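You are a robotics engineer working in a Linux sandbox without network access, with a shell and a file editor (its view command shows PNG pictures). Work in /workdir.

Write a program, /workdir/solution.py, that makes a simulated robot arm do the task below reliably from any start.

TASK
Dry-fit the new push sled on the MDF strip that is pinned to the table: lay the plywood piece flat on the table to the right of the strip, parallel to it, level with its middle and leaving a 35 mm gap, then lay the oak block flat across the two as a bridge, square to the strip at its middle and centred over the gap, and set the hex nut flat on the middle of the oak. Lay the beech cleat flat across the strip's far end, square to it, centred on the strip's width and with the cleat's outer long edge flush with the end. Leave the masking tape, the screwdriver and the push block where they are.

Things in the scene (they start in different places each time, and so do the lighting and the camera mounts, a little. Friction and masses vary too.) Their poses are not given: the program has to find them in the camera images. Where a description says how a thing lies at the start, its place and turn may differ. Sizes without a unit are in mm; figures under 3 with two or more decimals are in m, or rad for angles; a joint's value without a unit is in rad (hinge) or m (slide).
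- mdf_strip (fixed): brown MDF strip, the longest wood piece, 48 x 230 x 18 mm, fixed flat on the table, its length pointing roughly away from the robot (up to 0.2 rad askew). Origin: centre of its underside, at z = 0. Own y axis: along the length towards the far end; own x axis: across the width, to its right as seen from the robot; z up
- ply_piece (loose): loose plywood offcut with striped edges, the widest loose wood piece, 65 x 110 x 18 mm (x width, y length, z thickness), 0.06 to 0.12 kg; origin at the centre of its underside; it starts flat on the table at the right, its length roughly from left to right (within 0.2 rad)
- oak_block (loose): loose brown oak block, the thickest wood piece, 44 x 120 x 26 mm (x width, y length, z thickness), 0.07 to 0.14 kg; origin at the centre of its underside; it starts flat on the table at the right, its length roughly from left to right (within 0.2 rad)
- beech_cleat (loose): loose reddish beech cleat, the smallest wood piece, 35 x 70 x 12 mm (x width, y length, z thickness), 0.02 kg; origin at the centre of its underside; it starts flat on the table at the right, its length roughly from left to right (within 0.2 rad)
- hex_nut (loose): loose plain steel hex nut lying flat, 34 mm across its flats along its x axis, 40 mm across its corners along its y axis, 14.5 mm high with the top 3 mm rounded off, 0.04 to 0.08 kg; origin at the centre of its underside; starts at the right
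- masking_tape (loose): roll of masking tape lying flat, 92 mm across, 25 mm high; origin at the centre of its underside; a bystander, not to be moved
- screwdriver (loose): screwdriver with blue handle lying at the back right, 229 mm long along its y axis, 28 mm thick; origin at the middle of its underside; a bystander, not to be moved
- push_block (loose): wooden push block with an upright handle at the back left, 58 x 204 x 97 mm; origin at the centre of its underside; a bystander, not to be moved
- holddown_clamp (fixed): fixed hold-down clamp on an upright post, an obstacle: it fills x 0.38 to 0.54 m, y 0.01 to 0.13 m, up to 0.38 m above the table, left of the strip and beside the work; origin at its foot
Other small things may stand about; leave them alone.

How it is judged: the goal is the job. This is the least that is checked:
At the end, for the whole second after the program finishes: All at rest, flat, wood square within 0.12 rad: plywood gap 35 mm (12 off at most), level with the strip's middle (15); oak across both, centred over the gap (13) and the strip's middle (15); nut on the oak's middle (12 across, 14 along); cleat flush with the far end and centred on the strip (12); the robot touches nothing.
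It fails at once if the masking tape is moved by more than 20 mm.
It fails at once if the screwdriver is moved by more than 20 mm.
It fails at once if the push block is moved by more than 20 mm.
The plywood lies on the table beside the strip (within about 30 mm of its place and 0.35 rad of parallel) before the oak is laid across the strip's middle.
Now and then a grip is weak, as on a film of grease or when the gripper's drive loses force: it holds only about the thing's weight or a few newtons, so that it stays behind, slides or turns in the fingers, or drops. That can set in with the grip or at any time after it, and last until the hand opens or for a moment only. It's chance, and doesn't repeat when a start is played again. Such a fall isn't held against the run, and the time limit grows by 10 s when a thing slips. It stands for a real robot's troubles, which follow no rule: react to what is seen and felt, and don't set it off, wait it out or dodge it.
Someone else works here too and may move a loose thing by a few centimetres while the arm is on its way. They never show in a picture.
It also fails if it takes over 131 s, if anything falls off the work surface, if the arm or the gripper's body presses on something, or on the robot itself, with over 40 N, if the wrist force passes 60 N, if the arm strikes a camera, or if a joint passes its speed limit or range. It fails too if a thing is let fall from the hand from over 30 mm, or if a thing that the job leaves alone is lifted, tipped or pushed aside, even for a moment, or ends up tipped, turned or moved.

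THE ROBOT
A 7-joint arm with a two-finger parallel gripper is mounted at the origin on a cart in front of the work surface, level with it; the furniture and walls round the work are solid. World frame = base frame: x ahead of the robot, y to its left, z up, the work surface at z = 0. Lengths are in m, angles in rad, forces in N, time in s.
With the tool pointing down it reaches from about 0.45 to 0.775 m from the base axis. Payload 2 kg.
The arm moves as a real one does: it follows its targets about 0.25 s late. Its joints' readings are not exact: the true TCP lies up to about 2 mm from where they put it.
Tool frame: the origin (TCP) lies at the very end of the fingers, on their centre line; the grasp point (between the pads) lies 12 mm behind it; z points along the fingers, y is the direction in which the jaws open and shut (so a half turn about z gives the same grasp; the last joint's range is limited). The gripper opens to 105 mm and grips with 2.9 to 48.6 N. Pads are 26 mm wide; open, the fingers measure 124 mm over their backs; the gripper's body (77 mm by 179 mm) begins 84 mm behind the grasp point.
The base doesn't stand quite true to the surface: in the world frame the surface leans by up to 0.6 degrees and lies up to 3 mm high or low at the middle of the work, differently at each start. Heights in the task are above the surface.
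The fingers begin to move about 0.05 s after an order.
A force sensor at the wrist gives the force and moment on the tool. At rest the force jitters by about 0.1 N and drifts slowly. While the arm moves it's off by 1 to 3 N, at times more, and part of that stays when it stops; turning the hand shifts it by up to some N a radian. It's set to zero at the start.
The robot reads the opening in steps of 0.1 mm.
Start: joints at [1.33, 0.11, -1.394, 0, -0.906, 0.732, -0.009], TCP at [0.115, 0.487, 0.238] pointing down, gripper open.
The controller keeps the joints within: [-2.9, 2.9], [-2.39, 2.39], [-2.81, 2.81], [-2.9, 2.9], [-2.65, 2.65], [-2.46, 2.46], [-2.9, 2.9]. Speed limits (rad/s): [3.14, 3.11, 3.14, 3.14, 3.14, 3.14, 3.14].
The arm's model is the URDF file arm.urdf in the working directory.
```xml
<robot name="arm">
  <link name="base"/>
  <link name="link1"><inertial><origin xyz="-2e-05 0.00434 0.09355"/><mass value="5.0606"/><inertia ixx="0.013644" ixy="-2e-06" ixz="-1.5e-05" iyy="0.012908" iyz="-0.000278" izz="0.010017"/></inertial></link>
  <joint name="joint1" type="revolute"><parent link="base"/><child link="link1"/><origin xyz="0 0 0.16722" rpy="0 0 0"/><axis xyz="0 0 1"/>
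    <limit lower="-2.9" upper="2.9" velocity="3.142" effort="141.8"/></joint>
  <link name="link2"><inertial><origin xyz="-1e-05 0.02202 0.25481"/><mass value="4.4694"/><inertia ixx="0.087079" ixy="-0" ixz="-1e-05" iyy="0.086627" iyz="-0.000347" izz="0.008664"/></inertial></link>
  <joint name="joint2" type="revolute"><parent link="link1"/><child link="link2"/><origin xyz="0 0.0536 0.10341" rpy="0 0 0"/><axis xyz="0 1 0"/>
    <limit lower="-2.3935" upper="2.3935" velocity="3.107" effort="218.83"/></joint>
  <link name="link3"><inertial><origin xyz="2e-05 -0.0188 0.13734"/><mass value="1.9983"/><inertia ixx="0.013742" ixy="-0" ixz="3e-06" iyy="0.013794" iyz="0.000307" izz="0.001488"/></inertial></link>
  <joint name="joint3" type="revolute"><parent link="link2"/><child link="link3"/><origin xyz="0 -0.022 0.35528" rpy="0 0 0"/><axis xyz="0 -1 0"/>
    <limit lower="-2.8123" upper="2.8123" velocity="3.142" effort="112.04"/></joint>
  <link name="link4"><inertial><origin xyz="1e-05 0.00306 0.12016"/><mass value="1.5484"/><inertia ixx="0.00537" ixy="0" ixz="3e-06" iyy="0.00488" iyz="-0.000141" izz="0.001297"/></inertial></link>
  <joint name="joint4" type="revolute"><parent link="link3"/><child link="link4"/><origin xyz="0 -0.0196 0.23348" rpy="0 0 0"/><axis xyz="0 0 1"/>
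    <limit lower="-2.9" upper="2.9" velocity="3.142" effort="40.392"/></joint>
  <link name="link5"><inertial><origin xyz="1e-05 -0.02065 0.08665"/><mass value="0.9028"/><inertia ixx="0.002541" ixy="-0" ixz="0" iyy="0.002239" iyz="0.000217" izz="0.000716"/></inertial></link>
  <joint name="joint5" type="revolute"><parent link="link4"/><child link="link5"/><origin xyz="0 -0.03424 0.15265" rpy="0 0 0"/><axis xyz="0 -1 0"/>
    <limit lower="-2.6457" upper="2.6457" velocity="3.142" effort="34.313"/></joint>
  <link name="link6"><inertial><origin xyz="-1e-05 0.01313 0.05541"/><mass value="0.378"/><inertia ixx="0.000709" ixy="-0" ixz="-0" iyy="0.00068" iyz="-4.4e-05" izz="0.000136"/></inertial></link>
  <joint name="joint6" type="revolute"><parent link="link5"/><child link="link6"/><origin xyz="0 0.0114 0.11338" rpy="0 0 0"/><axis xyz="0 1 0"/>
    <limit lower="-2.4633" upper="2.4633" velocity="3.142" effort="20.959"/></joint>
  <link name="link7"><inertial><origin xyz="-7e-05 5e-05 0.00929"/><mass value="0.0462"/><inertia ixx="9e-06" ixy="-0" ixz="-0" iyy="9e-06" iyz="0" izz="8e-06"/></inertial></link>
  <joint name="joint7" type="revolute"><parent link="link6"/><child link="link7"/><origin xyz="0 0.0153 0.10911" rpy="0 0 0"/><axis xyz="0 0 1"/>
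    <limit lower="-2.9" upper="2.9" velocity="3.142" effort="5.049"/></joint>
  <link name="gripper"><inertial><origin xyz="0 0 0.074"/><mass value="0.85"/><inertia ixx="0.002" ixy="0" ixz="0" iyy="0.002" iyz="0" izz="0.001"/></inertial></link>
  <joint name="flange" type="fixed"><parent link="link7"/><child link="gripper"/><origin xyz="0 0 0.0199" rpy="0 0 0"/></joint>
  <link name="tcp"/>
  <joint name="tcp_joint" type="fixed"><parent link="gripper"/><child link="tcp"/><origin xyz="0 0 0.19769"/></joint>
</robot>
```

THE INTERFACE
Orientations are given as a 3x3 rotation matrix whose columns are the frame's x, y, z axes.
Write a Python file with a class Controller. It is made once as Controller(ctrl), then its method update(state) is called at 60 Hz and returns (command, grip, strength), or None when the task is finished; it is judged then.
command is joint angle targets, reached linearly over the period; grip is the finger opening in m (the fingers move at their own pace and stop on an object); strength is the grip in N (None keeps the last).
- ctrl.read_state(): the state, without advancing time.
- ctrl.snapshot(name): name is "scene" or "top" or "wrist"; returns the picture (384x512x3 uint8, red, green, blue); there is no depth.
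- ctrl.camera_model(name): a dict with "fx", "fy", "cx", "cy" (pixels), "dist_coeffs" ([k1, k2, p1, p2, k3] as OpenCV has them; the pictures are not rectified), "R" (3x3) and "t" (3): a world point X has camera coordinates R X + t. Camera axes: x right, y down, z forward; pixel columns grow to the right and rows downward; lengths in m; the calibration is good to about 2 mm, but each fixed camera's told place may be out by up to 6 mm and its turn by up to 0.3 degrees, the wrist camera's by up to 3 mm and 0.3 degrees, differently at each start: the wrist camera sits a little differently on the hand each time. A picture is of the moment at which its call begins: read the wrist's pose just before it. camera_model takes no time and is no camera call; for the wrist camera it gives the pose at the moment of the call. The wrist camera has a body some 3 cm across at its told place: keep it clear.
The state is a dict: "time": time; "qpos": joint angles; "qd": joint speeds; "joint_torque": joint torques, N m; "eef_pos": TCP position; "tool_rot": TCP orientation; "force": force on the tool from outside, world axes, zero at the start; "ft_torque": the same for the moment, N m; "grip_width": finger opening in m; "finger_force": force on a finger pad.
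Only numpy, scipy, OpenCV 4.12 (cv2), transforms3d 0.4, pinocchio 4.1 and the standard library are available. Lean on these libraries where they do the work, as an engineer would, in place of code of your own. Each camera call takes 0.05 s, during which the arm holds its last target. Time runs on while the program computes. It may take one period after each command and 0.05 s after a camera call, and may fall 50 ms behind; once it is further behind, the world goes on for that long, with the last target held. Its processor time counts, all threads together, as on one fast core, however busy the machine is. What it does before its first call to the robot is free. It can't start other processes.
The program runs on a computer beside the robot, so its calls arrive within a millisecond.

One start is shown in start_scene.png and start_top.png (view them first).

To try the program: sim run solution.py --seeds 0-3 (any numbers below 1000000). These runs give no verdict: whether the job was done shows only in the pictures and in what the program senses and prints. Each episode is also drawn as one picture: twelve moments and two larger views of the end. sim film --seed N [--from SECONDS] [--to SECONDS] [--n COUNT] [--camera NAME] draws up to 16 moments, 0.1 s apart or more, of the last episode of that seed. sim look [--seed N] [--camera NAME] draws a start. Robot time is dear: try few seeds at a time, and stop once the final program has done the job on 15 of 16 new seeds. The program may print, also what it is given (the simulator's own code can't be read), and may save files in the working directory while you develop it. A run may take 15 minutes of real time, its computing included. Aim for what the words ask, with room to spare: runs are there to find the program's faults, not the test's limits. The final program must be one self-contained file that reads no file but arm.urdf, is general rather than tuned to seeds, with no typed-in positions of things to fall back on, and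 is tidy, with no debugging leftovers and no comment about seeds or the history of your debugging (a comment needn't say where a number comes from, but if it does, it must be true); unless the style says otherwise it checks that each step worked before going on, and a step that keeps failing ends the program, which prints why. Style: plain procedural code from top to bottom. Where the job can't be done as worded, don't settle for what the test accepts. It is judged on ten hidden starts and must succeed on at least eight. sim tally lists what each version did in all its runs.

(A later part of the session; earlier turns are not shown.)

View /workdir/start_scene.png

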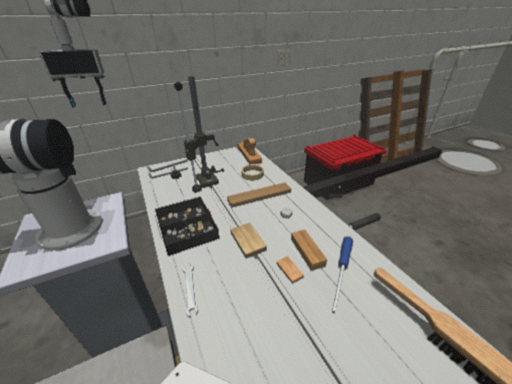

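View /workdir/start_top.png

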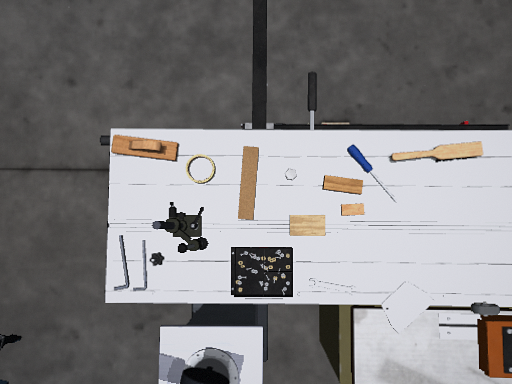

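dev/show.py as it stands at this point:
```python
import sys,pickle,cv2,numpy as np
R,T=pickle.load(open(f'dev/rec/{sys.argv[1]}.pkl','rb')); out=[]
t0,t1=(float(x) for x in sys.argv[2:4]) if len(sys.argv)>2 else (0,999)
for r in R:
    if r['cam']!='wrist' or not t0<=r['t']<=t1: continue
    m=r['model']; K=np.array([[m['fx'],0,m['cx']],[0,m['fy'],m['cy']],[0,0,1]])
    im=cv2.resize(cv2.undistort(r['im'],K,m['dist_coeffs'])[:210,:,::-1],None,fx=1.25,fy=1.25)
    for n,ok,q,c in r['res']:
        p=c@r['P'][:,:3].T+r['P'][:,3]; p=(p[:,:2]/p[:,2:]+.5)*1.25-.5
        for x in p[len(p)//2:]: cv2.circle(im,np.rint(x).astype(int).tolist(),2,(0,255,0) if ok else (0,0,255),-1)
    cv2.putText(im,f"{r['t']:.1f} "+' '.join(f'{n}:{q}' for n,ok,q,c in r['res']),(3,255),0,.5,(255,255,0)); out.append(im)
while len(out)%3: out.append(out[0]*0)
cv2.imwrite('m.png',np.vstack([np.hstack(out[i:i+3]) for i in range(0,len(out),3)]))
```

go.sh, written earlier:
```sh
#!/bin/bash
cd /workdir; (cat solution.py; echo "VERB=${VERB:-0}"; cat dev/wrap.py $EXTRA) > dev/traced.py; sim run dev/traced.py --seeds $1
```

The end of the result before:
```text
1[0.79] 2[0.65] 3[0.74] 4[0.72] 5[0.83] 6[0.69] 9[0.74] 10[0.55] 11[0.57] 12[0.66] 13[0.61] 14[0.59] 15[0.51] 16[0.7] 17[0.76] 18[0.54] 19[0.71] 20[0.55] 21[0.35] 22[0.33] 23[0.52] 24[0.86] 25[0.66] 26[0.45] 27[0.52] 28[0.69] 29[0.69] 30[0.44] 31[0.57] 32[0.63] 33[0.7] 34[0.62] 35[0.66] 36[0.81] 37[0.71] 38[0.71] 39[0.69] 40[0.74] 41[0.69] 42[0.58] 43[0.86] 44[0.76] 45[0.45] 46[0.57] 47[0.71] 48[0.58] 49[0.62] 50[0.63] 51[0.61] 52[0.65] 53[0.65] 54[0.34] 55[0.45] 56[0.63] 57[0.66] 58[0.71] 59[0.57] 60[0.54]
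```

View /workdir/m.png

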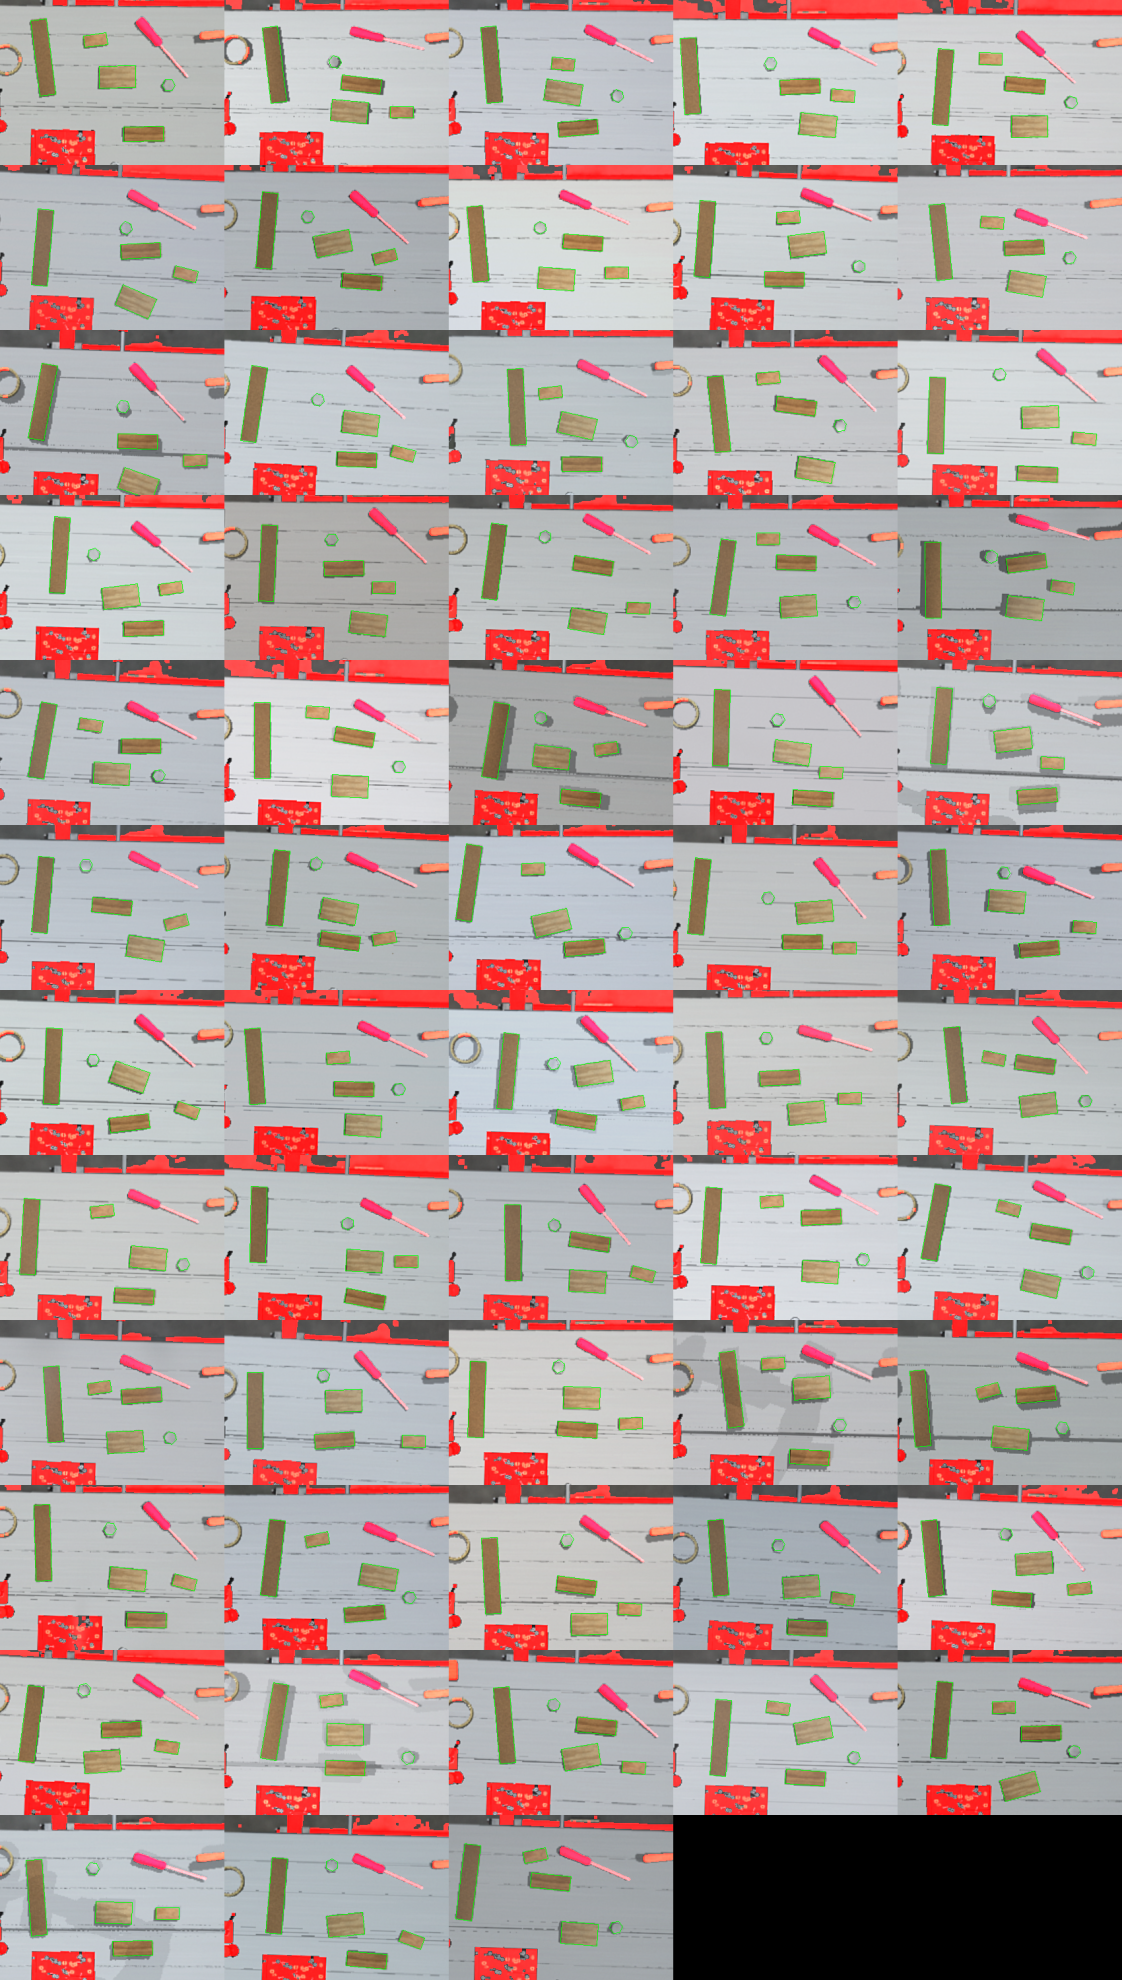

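```bash
cd /workdir; cat > dev/fault.py <<'E'
_lay=lay_down
def lay_down(bot,name,grasp,pose):
    if name not in FAULT:
        yield from _lay(bot,name,grasp,pose); return
    off,z=FAULT.pop(name); st=bot.poses['strip']
    if off is None:
        g=_lay(bot,name,grasp,pose); p0=bot.hand.translation[:2].copy(); tot=np.linalg.norm(pose[:2]-p0)
        for c in g:
            far=np.linalg.norm(bot.state['eef_pos'][:2]-p0)>z*tot
            if far:
                bot.held=None; bot.opening=grasp.opening
                for i in range(8): yield next(g)
                print('INJECT drop',name); raise Dropped
            yield c
    xy=to_world(st,to_own(st,pose[:2])+off)
    yield from rise_to(bot,.07,.2); yield from move(bot,np.r_[xy,.07],speed=.3); yield from move(bot,np.r_[xy,z],speed=.1); yield from settle(bot)
    bot.held=None; bot.opening=grasp.opening+.02; yield from wait(bot,.4); print('INJECT',name); yield from rise_to(bot,.07,.1); raise Dropped
E
echo "FAULT={'oak':(np.array([.098,0.01]),.027),'nut':(np.array([.045,.030]),.046)}" > dev/fa.py
echo "FAULT={'ply':(None,.4),'cleat':(np.array([.033,-0.005]),.027)}" > dev/fb.py
echo "FAULT={'nut':(np.array([.0,.045]),.028),'ply':(np.array([-.045,0.0]),.027)}" > dev/fc.py
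EXTRA="dev/fault.py dev/fa.py" dev/go.sh 24;EXTRA="dev/fault.py dev/fb.py" dev/go.sh 11; EXTRA="dev/fault.py dev/fc.py" dev/go.sh 45
```

```text
seed 24: ran (46.78 s, 4.15 s of it while the program computed)
  peaks (forces smoothed over 0.04 s; joint_speed as a share of its limit): {'wrist_N': 14.05, 'joint_speed': 0.69}; upsets: ['ply_piece was moved 35 mm at 5.0 s']
  printed:
    7.4 strip ok=True q=[0.98] p=[ 0.5826 -0.0831 -1.5715] d=[ 2.7 -6.1] z=0.000 cpu=0.02
    cal [ 0.0022 -0.0029 -0.0038] [ 0.0055 -0.0076  0.    ] [ 0.5854 -0.0847 -1.5722]
    9.4 nut ok=True q=[0.74, 0.77, 0.15, 0.26] p=[ 0.6131 -0.2503 -0.0395] d=[-2.3  3.8] z=0.000 cpu=0.22
    11.1 ply ok=True q=[0.01, 1.0, 0.71, 0.99] p=[ 0.485  -0.3152  3.0361] d=[-32.1 -15.1] z=0.000 cpu=0.18
    11.1 nut ok=True q=[0.53, 0.49, 0.5, 0.0] p=[ 0.6143 -0.2505 -0.0098] d=[ 1.2 -0.2] z=0.000 cpu=0.20
    12.3-16.2 pick ply True free=0.0090 w=0.0648
    26.1-30.2 pick oak True free=0.0090 w=0.0439
    INJECT oak
    the oak slipped out of the fingers
    36.7 nut ok=False q=[0.0, 0.22, 0.0, 0.3] p=[ 0.6143 -0.2505 -0.0098] d=[0. 0.] z=0.000 cpu=0.14
    37.7 nut ok=False q=[0.0, 0.0, 0.15, 0.19] p=[ 0.6143 -0.2505 -0.0098] d=[0. 0.] z=0.000 cpu=0.17
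    38.9 nut ok=False q=[0.0, 0.23, 0.15, 0.12] p=[ 0.568  -0.236  -0.0098] d=[0. 0.] z=0.000 cpu=0.34
    40.6 nut ok=False q=[0.03, 0.25, 0.0, 0.2] p=[ 0.534  -0.356  -0.0098] d=[0. 0.] z=0.000 cpu=0.33
    42.5 nut ok=False q=[0.05, 0.24, 0.28, 0.25] p=[ 0.582  -0.116  -0.0098] d=[0. 0.] z=0.010 cpu=0.37
    45.0 nut ok=False q=[0.07, 0.25, 0.27, 0.06] p=[ 0.486  -0.476  -0.0098] d=[0. 0.] z=0.000 cpu=0.38
    stopped: the nut cannot be found lying flat
    rec 5854_847
seed 24 drawn, picture: /workdir/pics/film_14_24.png
1 run
seed 11: ran (88.71 s, 4.34 s of it while the program computed)
  peaks (forces smoothed over 0.04 s; joint_speed as a share of its limit): {'wrist_N': 14.62, 'joint_speed': 0.63}
  printed:
    7.6 strip ok=True q=[0.75, 0.89, 0.89, 0.9] p=[ 0.6045 -0.0805  1.4258] d=[ 9.5 -2.1] z=0.000 cpu=0.26
    cal [-0.0028  0.0023 -0.0085] [0.009  0.0021 0.    ] [ 0.6041 -0.0763 -1.7153]
    10.1 nut ok=True q=[0.56, 0.6, 0.53, 0.11] p=[ 0.5966 -0.3183  0.8919] d=[-3.9 -0.7] z=0.000 cpu=0.22
    12.0-16.0 pick ply True free=0.0090 w=0.0648
    INJECT drop ply
    the ply slipped out of the fingers
    21.1 nut ok=True q=[0.61, 0.67, 0.57, 0.44] p=[ 0.5997 -0.3194  0.9198] d=[ 3.1 -1.1] z=0.000 cpu=0.18
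    21.1 ply ok=True q=[0.97] p=[ 0.4857 -0.2556 -1.037 ] d=[ 1.  12.8] z=0.000 cpu=0.02
    22.7-26.8 pick ply True free=0.0090 w=0.0648
    36.9 nut ok=True q=[0.68, 0.68, 0.79, 0.27] p=[ 0.5974 -0.3172  0.9431] d=[-2.3  2.1] z=0.000 cpu=0.23
    36.9-41.3 pick oak True free=0.0090 w=0.0439
    50.8 nut ok=True q=[0.76, 0.65, 0.38, 0.36] p=[ 0.5951 -0.3171  0.8572] d=[-2.3  0.1] z=0.000 cpu=0.25
    50.8-54.7 pick nut True free=0.0090 w=0.0339
    64.0-67.7 pick cleat True free=0.0090 w=0.0347
    INJECT cleat
    the cleat slipped out of the fingers
    75.5 nut ok=True q=[0.45, 0.45, 0.24, 0.37] p=[ 0.5968 -0.1181  0.9503] d=[-1.8  0.2] z=0.044 cpu=0.19
    75.5 cleat ok=True q=[0.44, 0.84, 0.45, 0.75] p=[ 0.6911 -0.1408 -0.031 ] d=[  0.9 -18.8] z=0.010 cpu=0.21
    77.4 nut ok=True q=[0.66, 0.7, 0.38, 0.27] p=[ 0.5951 -0.1175  0.8762] d=[-1.7  0.6] z=0.044 cpu=0.23
    80.8 feel exp=0.0066 got=None
    77.4-81.1 pick cleat True free=0.0090 w=0.0347
    ply is in place: off by +0.6 mm across the strip, +0.6 mm along it, +0.015 rad
    oak is in place: off by +1.3 mm across the strip, +0.4 mm along it, +0.000 rad
    nut is in place: off by -0.2 mm across the strip, +0.3 mm along it, +0.000 rad
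    cleat is in place: off by -0.3 mm across the strip, +2.0 mm along it, -0.001 rad
    rec 6041_763
seed 11 drawn, picture: /workdir/pics/film_15_11.png
1 run
seed 45: ran (68.92 s, 2.68 s of it while the program computed)
  peaks (forces smoothed over 0.04 s; joint_speed as a share of its limit): {'wrist_N': 29.79, 'joint_speed': 0.71}
  printed:
    7.5 strip ok=True q=[0.99] p=[ 0.5494 -0.0291 -1.4831] d=[-5.9  3.2] z=0.000 cpu=0.02
    cal [-0.002   0.0008 -0.0027] [-0.0068  0.0058  0.    ] [ 0.5485 -0.0266 -1.4834]
    10.2 nut ok=True q=[0.71, 0.68, 0.27, 0.13] p=[ 0.4946 -0.4585  0.8651] d=[-1.7 -0.3] z=0.000 cpu=0.22
    12.0-15.5 pick ply True free=0.0090 w=0.0648
    INJECT ply
    the ply slipped out of the fingers
    26.5 feel exp=0.0136 got=None
    23.2-26.8 pick ply True free=0.0090 w=0.0648
    36.6-40.8 pick oak True free=0.0090 w=0.0439
    46.4 feel exp=0.0222 got=0.029154888952691003
    the oak has shifted in the fingers; easing it flat
    47.6 feel exp=0.0222 got=None
    54.2 nut ok=True q=[0.65, 0.72, 0.28, 0.27] p=[ 0.4935 -0.4591  1.0041] d=[-1.1 -0.6] z=0.000 cpu=0.23
    54.2-58.1 pick nut True free=0.0090 w=0.0339
    INJECT nut
    the nut slipped out of the fingers
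    65.4 ply ok=False q=[0.57, 0.55, 0.57, 0.0] p=[ 0.5554 -0.1176 -1.4834] d=[0. 0.] z=0.000 cpu=0.17
    65.4 oak ok=True q=[0.11, 0.91, 0.62, 0.54] p=[ 0.5246 -0.0617 -0.0456] d=[-28.2   3.3] z=0.018 cpu=0.20
    65.4 nut ok=True q=[0.78, 0.85, 0.0, 0.28] p=[ 0.605  -0.0634  0.5838] d=[ 8.4 -2.5] z=0.000 cpu=0.19
    stopped: the hand would strike the clamp
    rec 5485_266
seed 45 drawn, picture: /workdir/pics/film_16_45.png
1 run
```

View /workdir/pics/film_16_45.png

```bash
cd /workdir; python3 dev/show.py 5485_266 20 70; cp m.png a.png; python3 dev/show.py 5854_847 36 39; cp m.png b.png;  python3 dev/show.py 6041_763 0 8; cp m.png c.png; python3 dev/show.py 6041_763 75 88;python3 -c "
import cv2,numpy as np
cv2.imwrite('m.png',np.vstack([cv2.imread(f) for f in ('a.png','b.png','c.png','m.png')]))"
python3 -c "
import pickle,numpy as np
np.set_printoptions(precision=1,suppress=True,linewidth=200,threshold=10000)
R,T=pickle.load(open('dev/rec/5485_266.pkl','rb'))
T[:,1:7]*=1e3;T[:,10]*=1e3
for a,b in((45.8,48.2),):
  print(T[(T[:,0]>a)&(T[:,0]<b)][::5])
"
```

View /workdir/m.png

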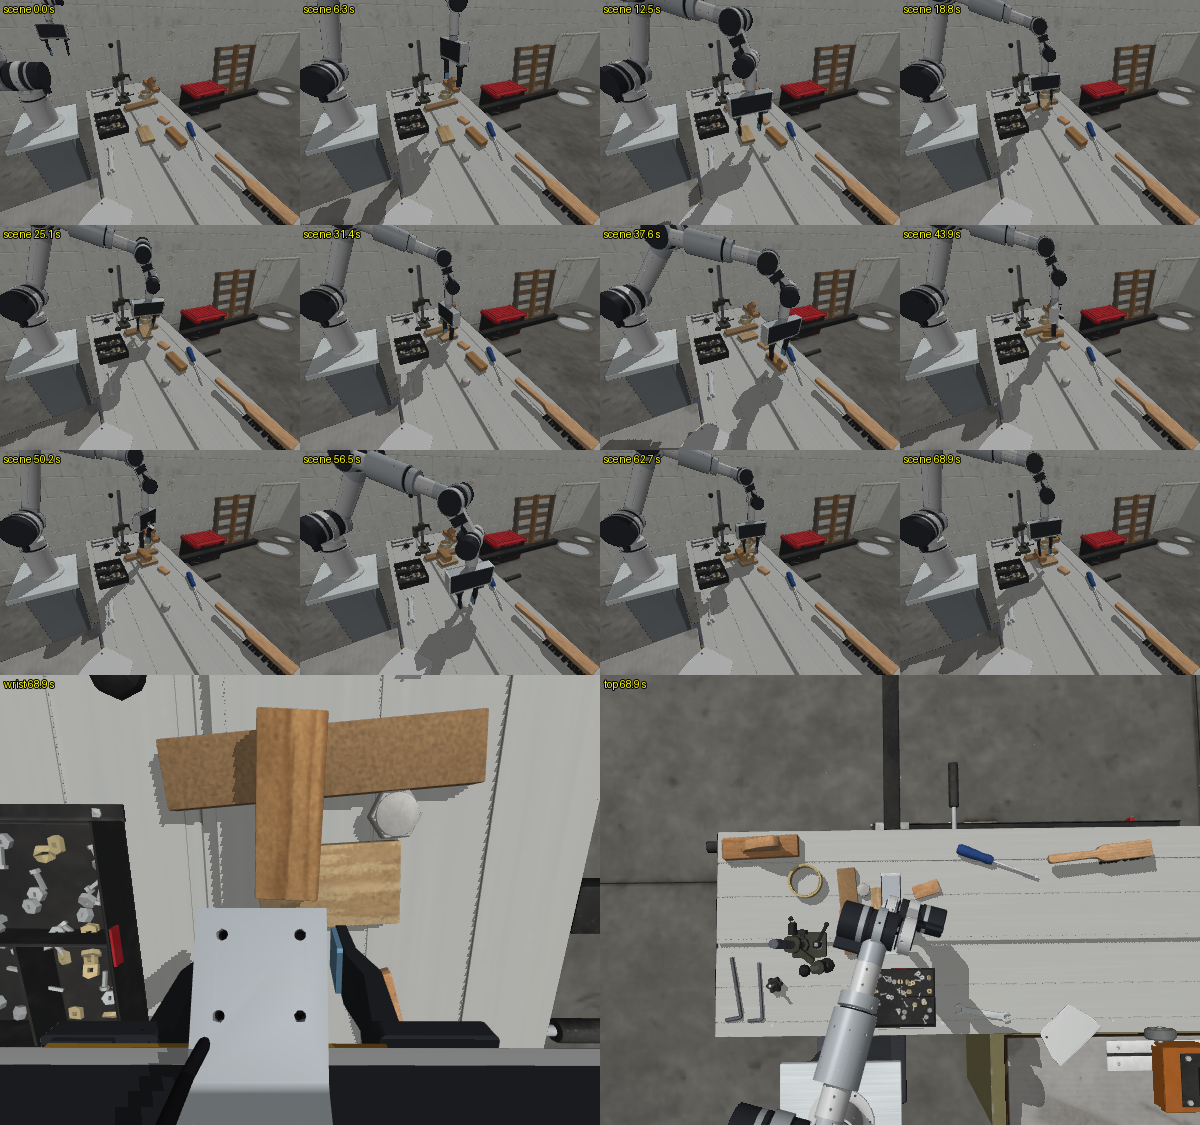

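```text
[[ 45.8 552.4 -68.   42.2 552.2 -68.   35.8  -1.6  -0.7  -0.7  43.9  30. ]
 [ 45.9 552.3 -68.   40.  552.2 -68.   34.   -1.7  -1.   -0.9  43.9  30. ]
 [ 46.  552.3 -68.   38.  552.2 -68.   32.2  -2.2  -1.2  -0.3  43.9  30. ]
 [ 46.1 552.2 -68.   36.1 552.2 -68.   30.3  -1.8  -1.   -1.   43.9  30. ]
 [ 46.1 552.2 -68.   34.2 552.2 -68.   28.5  -1.8  -1.5  -1.3  43.9  30. ]
 [ 46.2 552.2 -68.   32.3 552.2 -68.   26.9  -1.8  -0.6  -0.9  43.9  30. ]
 [ 46.3 552.2 -68.   30.5 552.2 -68.   25.9  -1.6  -0.8  -0.8  43.9  30. ]
 [ 46.4 552.2 -68.   29.  552.2 -68.   31.2  -2.4  -2.4   6.1  43.9  30. ]
 [ 46.5 552.3 -68.   28.3 552.2 -68.   31.2  -1.6  -0.3   5.1  44.    4. ]
 [ 46.6 552.3 -68.   28.3 552.2 -68.   31.2  -1.8  -0.3   5.9  44.    4. ]
 [ 46.6 552.2 -68.   28.3 552.2 -68.   31.2  -2.   -1.    0.   44.    4. ]
 [ 46.7 552.2 -68.   28.2 552.2 -68.   30.1  -1.6  -0.9   0.4  44.    4. ]
 [ 46.8 551.6 -67.9  28.2 552.2 -68.   28.2  -1.8  -0.8  -0.2  44.    4. ]
 [ 46.9 551.5 -67.9  28.2 552.2 -68.   26.8  -1.6  -1.1  -0.3  44.    4. ]
 [ 47.  551.5 -67.9  28.2 552.2 -68.   25.8  -1.7  -1.1  -0.3  44.    4. ]
 [ 47.1 551.6 -67.9  28.2 552.2 -68.   24.9  -1.6  -0.9  -0.2  44.    4. ]
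 [ 47.1 551.9 -68.   28.3 552.2 -68.   24.   -2.3  -0.8   0.5  44.    4. ]
 [ 47.2 552.8 -68.1  28.1 552.2 -68.   23.1  -2.3  -0.9   0.5  44.    4. ]
 [ 47.3 553.  -68.1  27.2 552.2 -68.   22.2  -1.7  -0.6   0.6  44.    4. ]
 [ 47.4 553.  -68.1  25.7 552.2 -68.   22.2  -1.4  -1.    0.8  44.    4. ]
 [ 47.5 552.7 -68.1  24.3 552.2 -68.   22.2  -1.8  -1.3   0.9  44.    4. ]
 [ 47.6 552.4 -68.   23.3 552.2 -68.   22.2  -1.5  -0.9   0.3  44.    4. ]
 [ 47.6 552.3 -68.   22.9 552.2 -68.   22.2  -1.6  -0.6   1.5  43.9  12.9]
 [ 47.7 552.2 -68.   22.6 552.2 -68.   22.2  -1.9  -0.7   0.3  47.7   0. ]
 [ 47.8 552.1 -68.   22.5 552.2 -68.   22.2  -2.1  -0.6   0.2  59.8   0. ]
 [ 47.9 552.2 -68.   22.4 552.2 -68.   22.3  -1.7  -0.6   0.1  64.8   0. ]
 [ 48.  552.2 -68.   22.4 552.2 -68.   22.9  -1.8  -0.6   0.2  65.7   0. ]
 [ 48.1 552.2 -68.   22.4 552.2 -68.   24.9  -1.8  -0.5   0.1  65.9   0. ]
 [ 48.1 552.2 -68.   22.4 552.2 -68.   28.7  -1.9  -0.6   0.2  65.9   0. ]]
```

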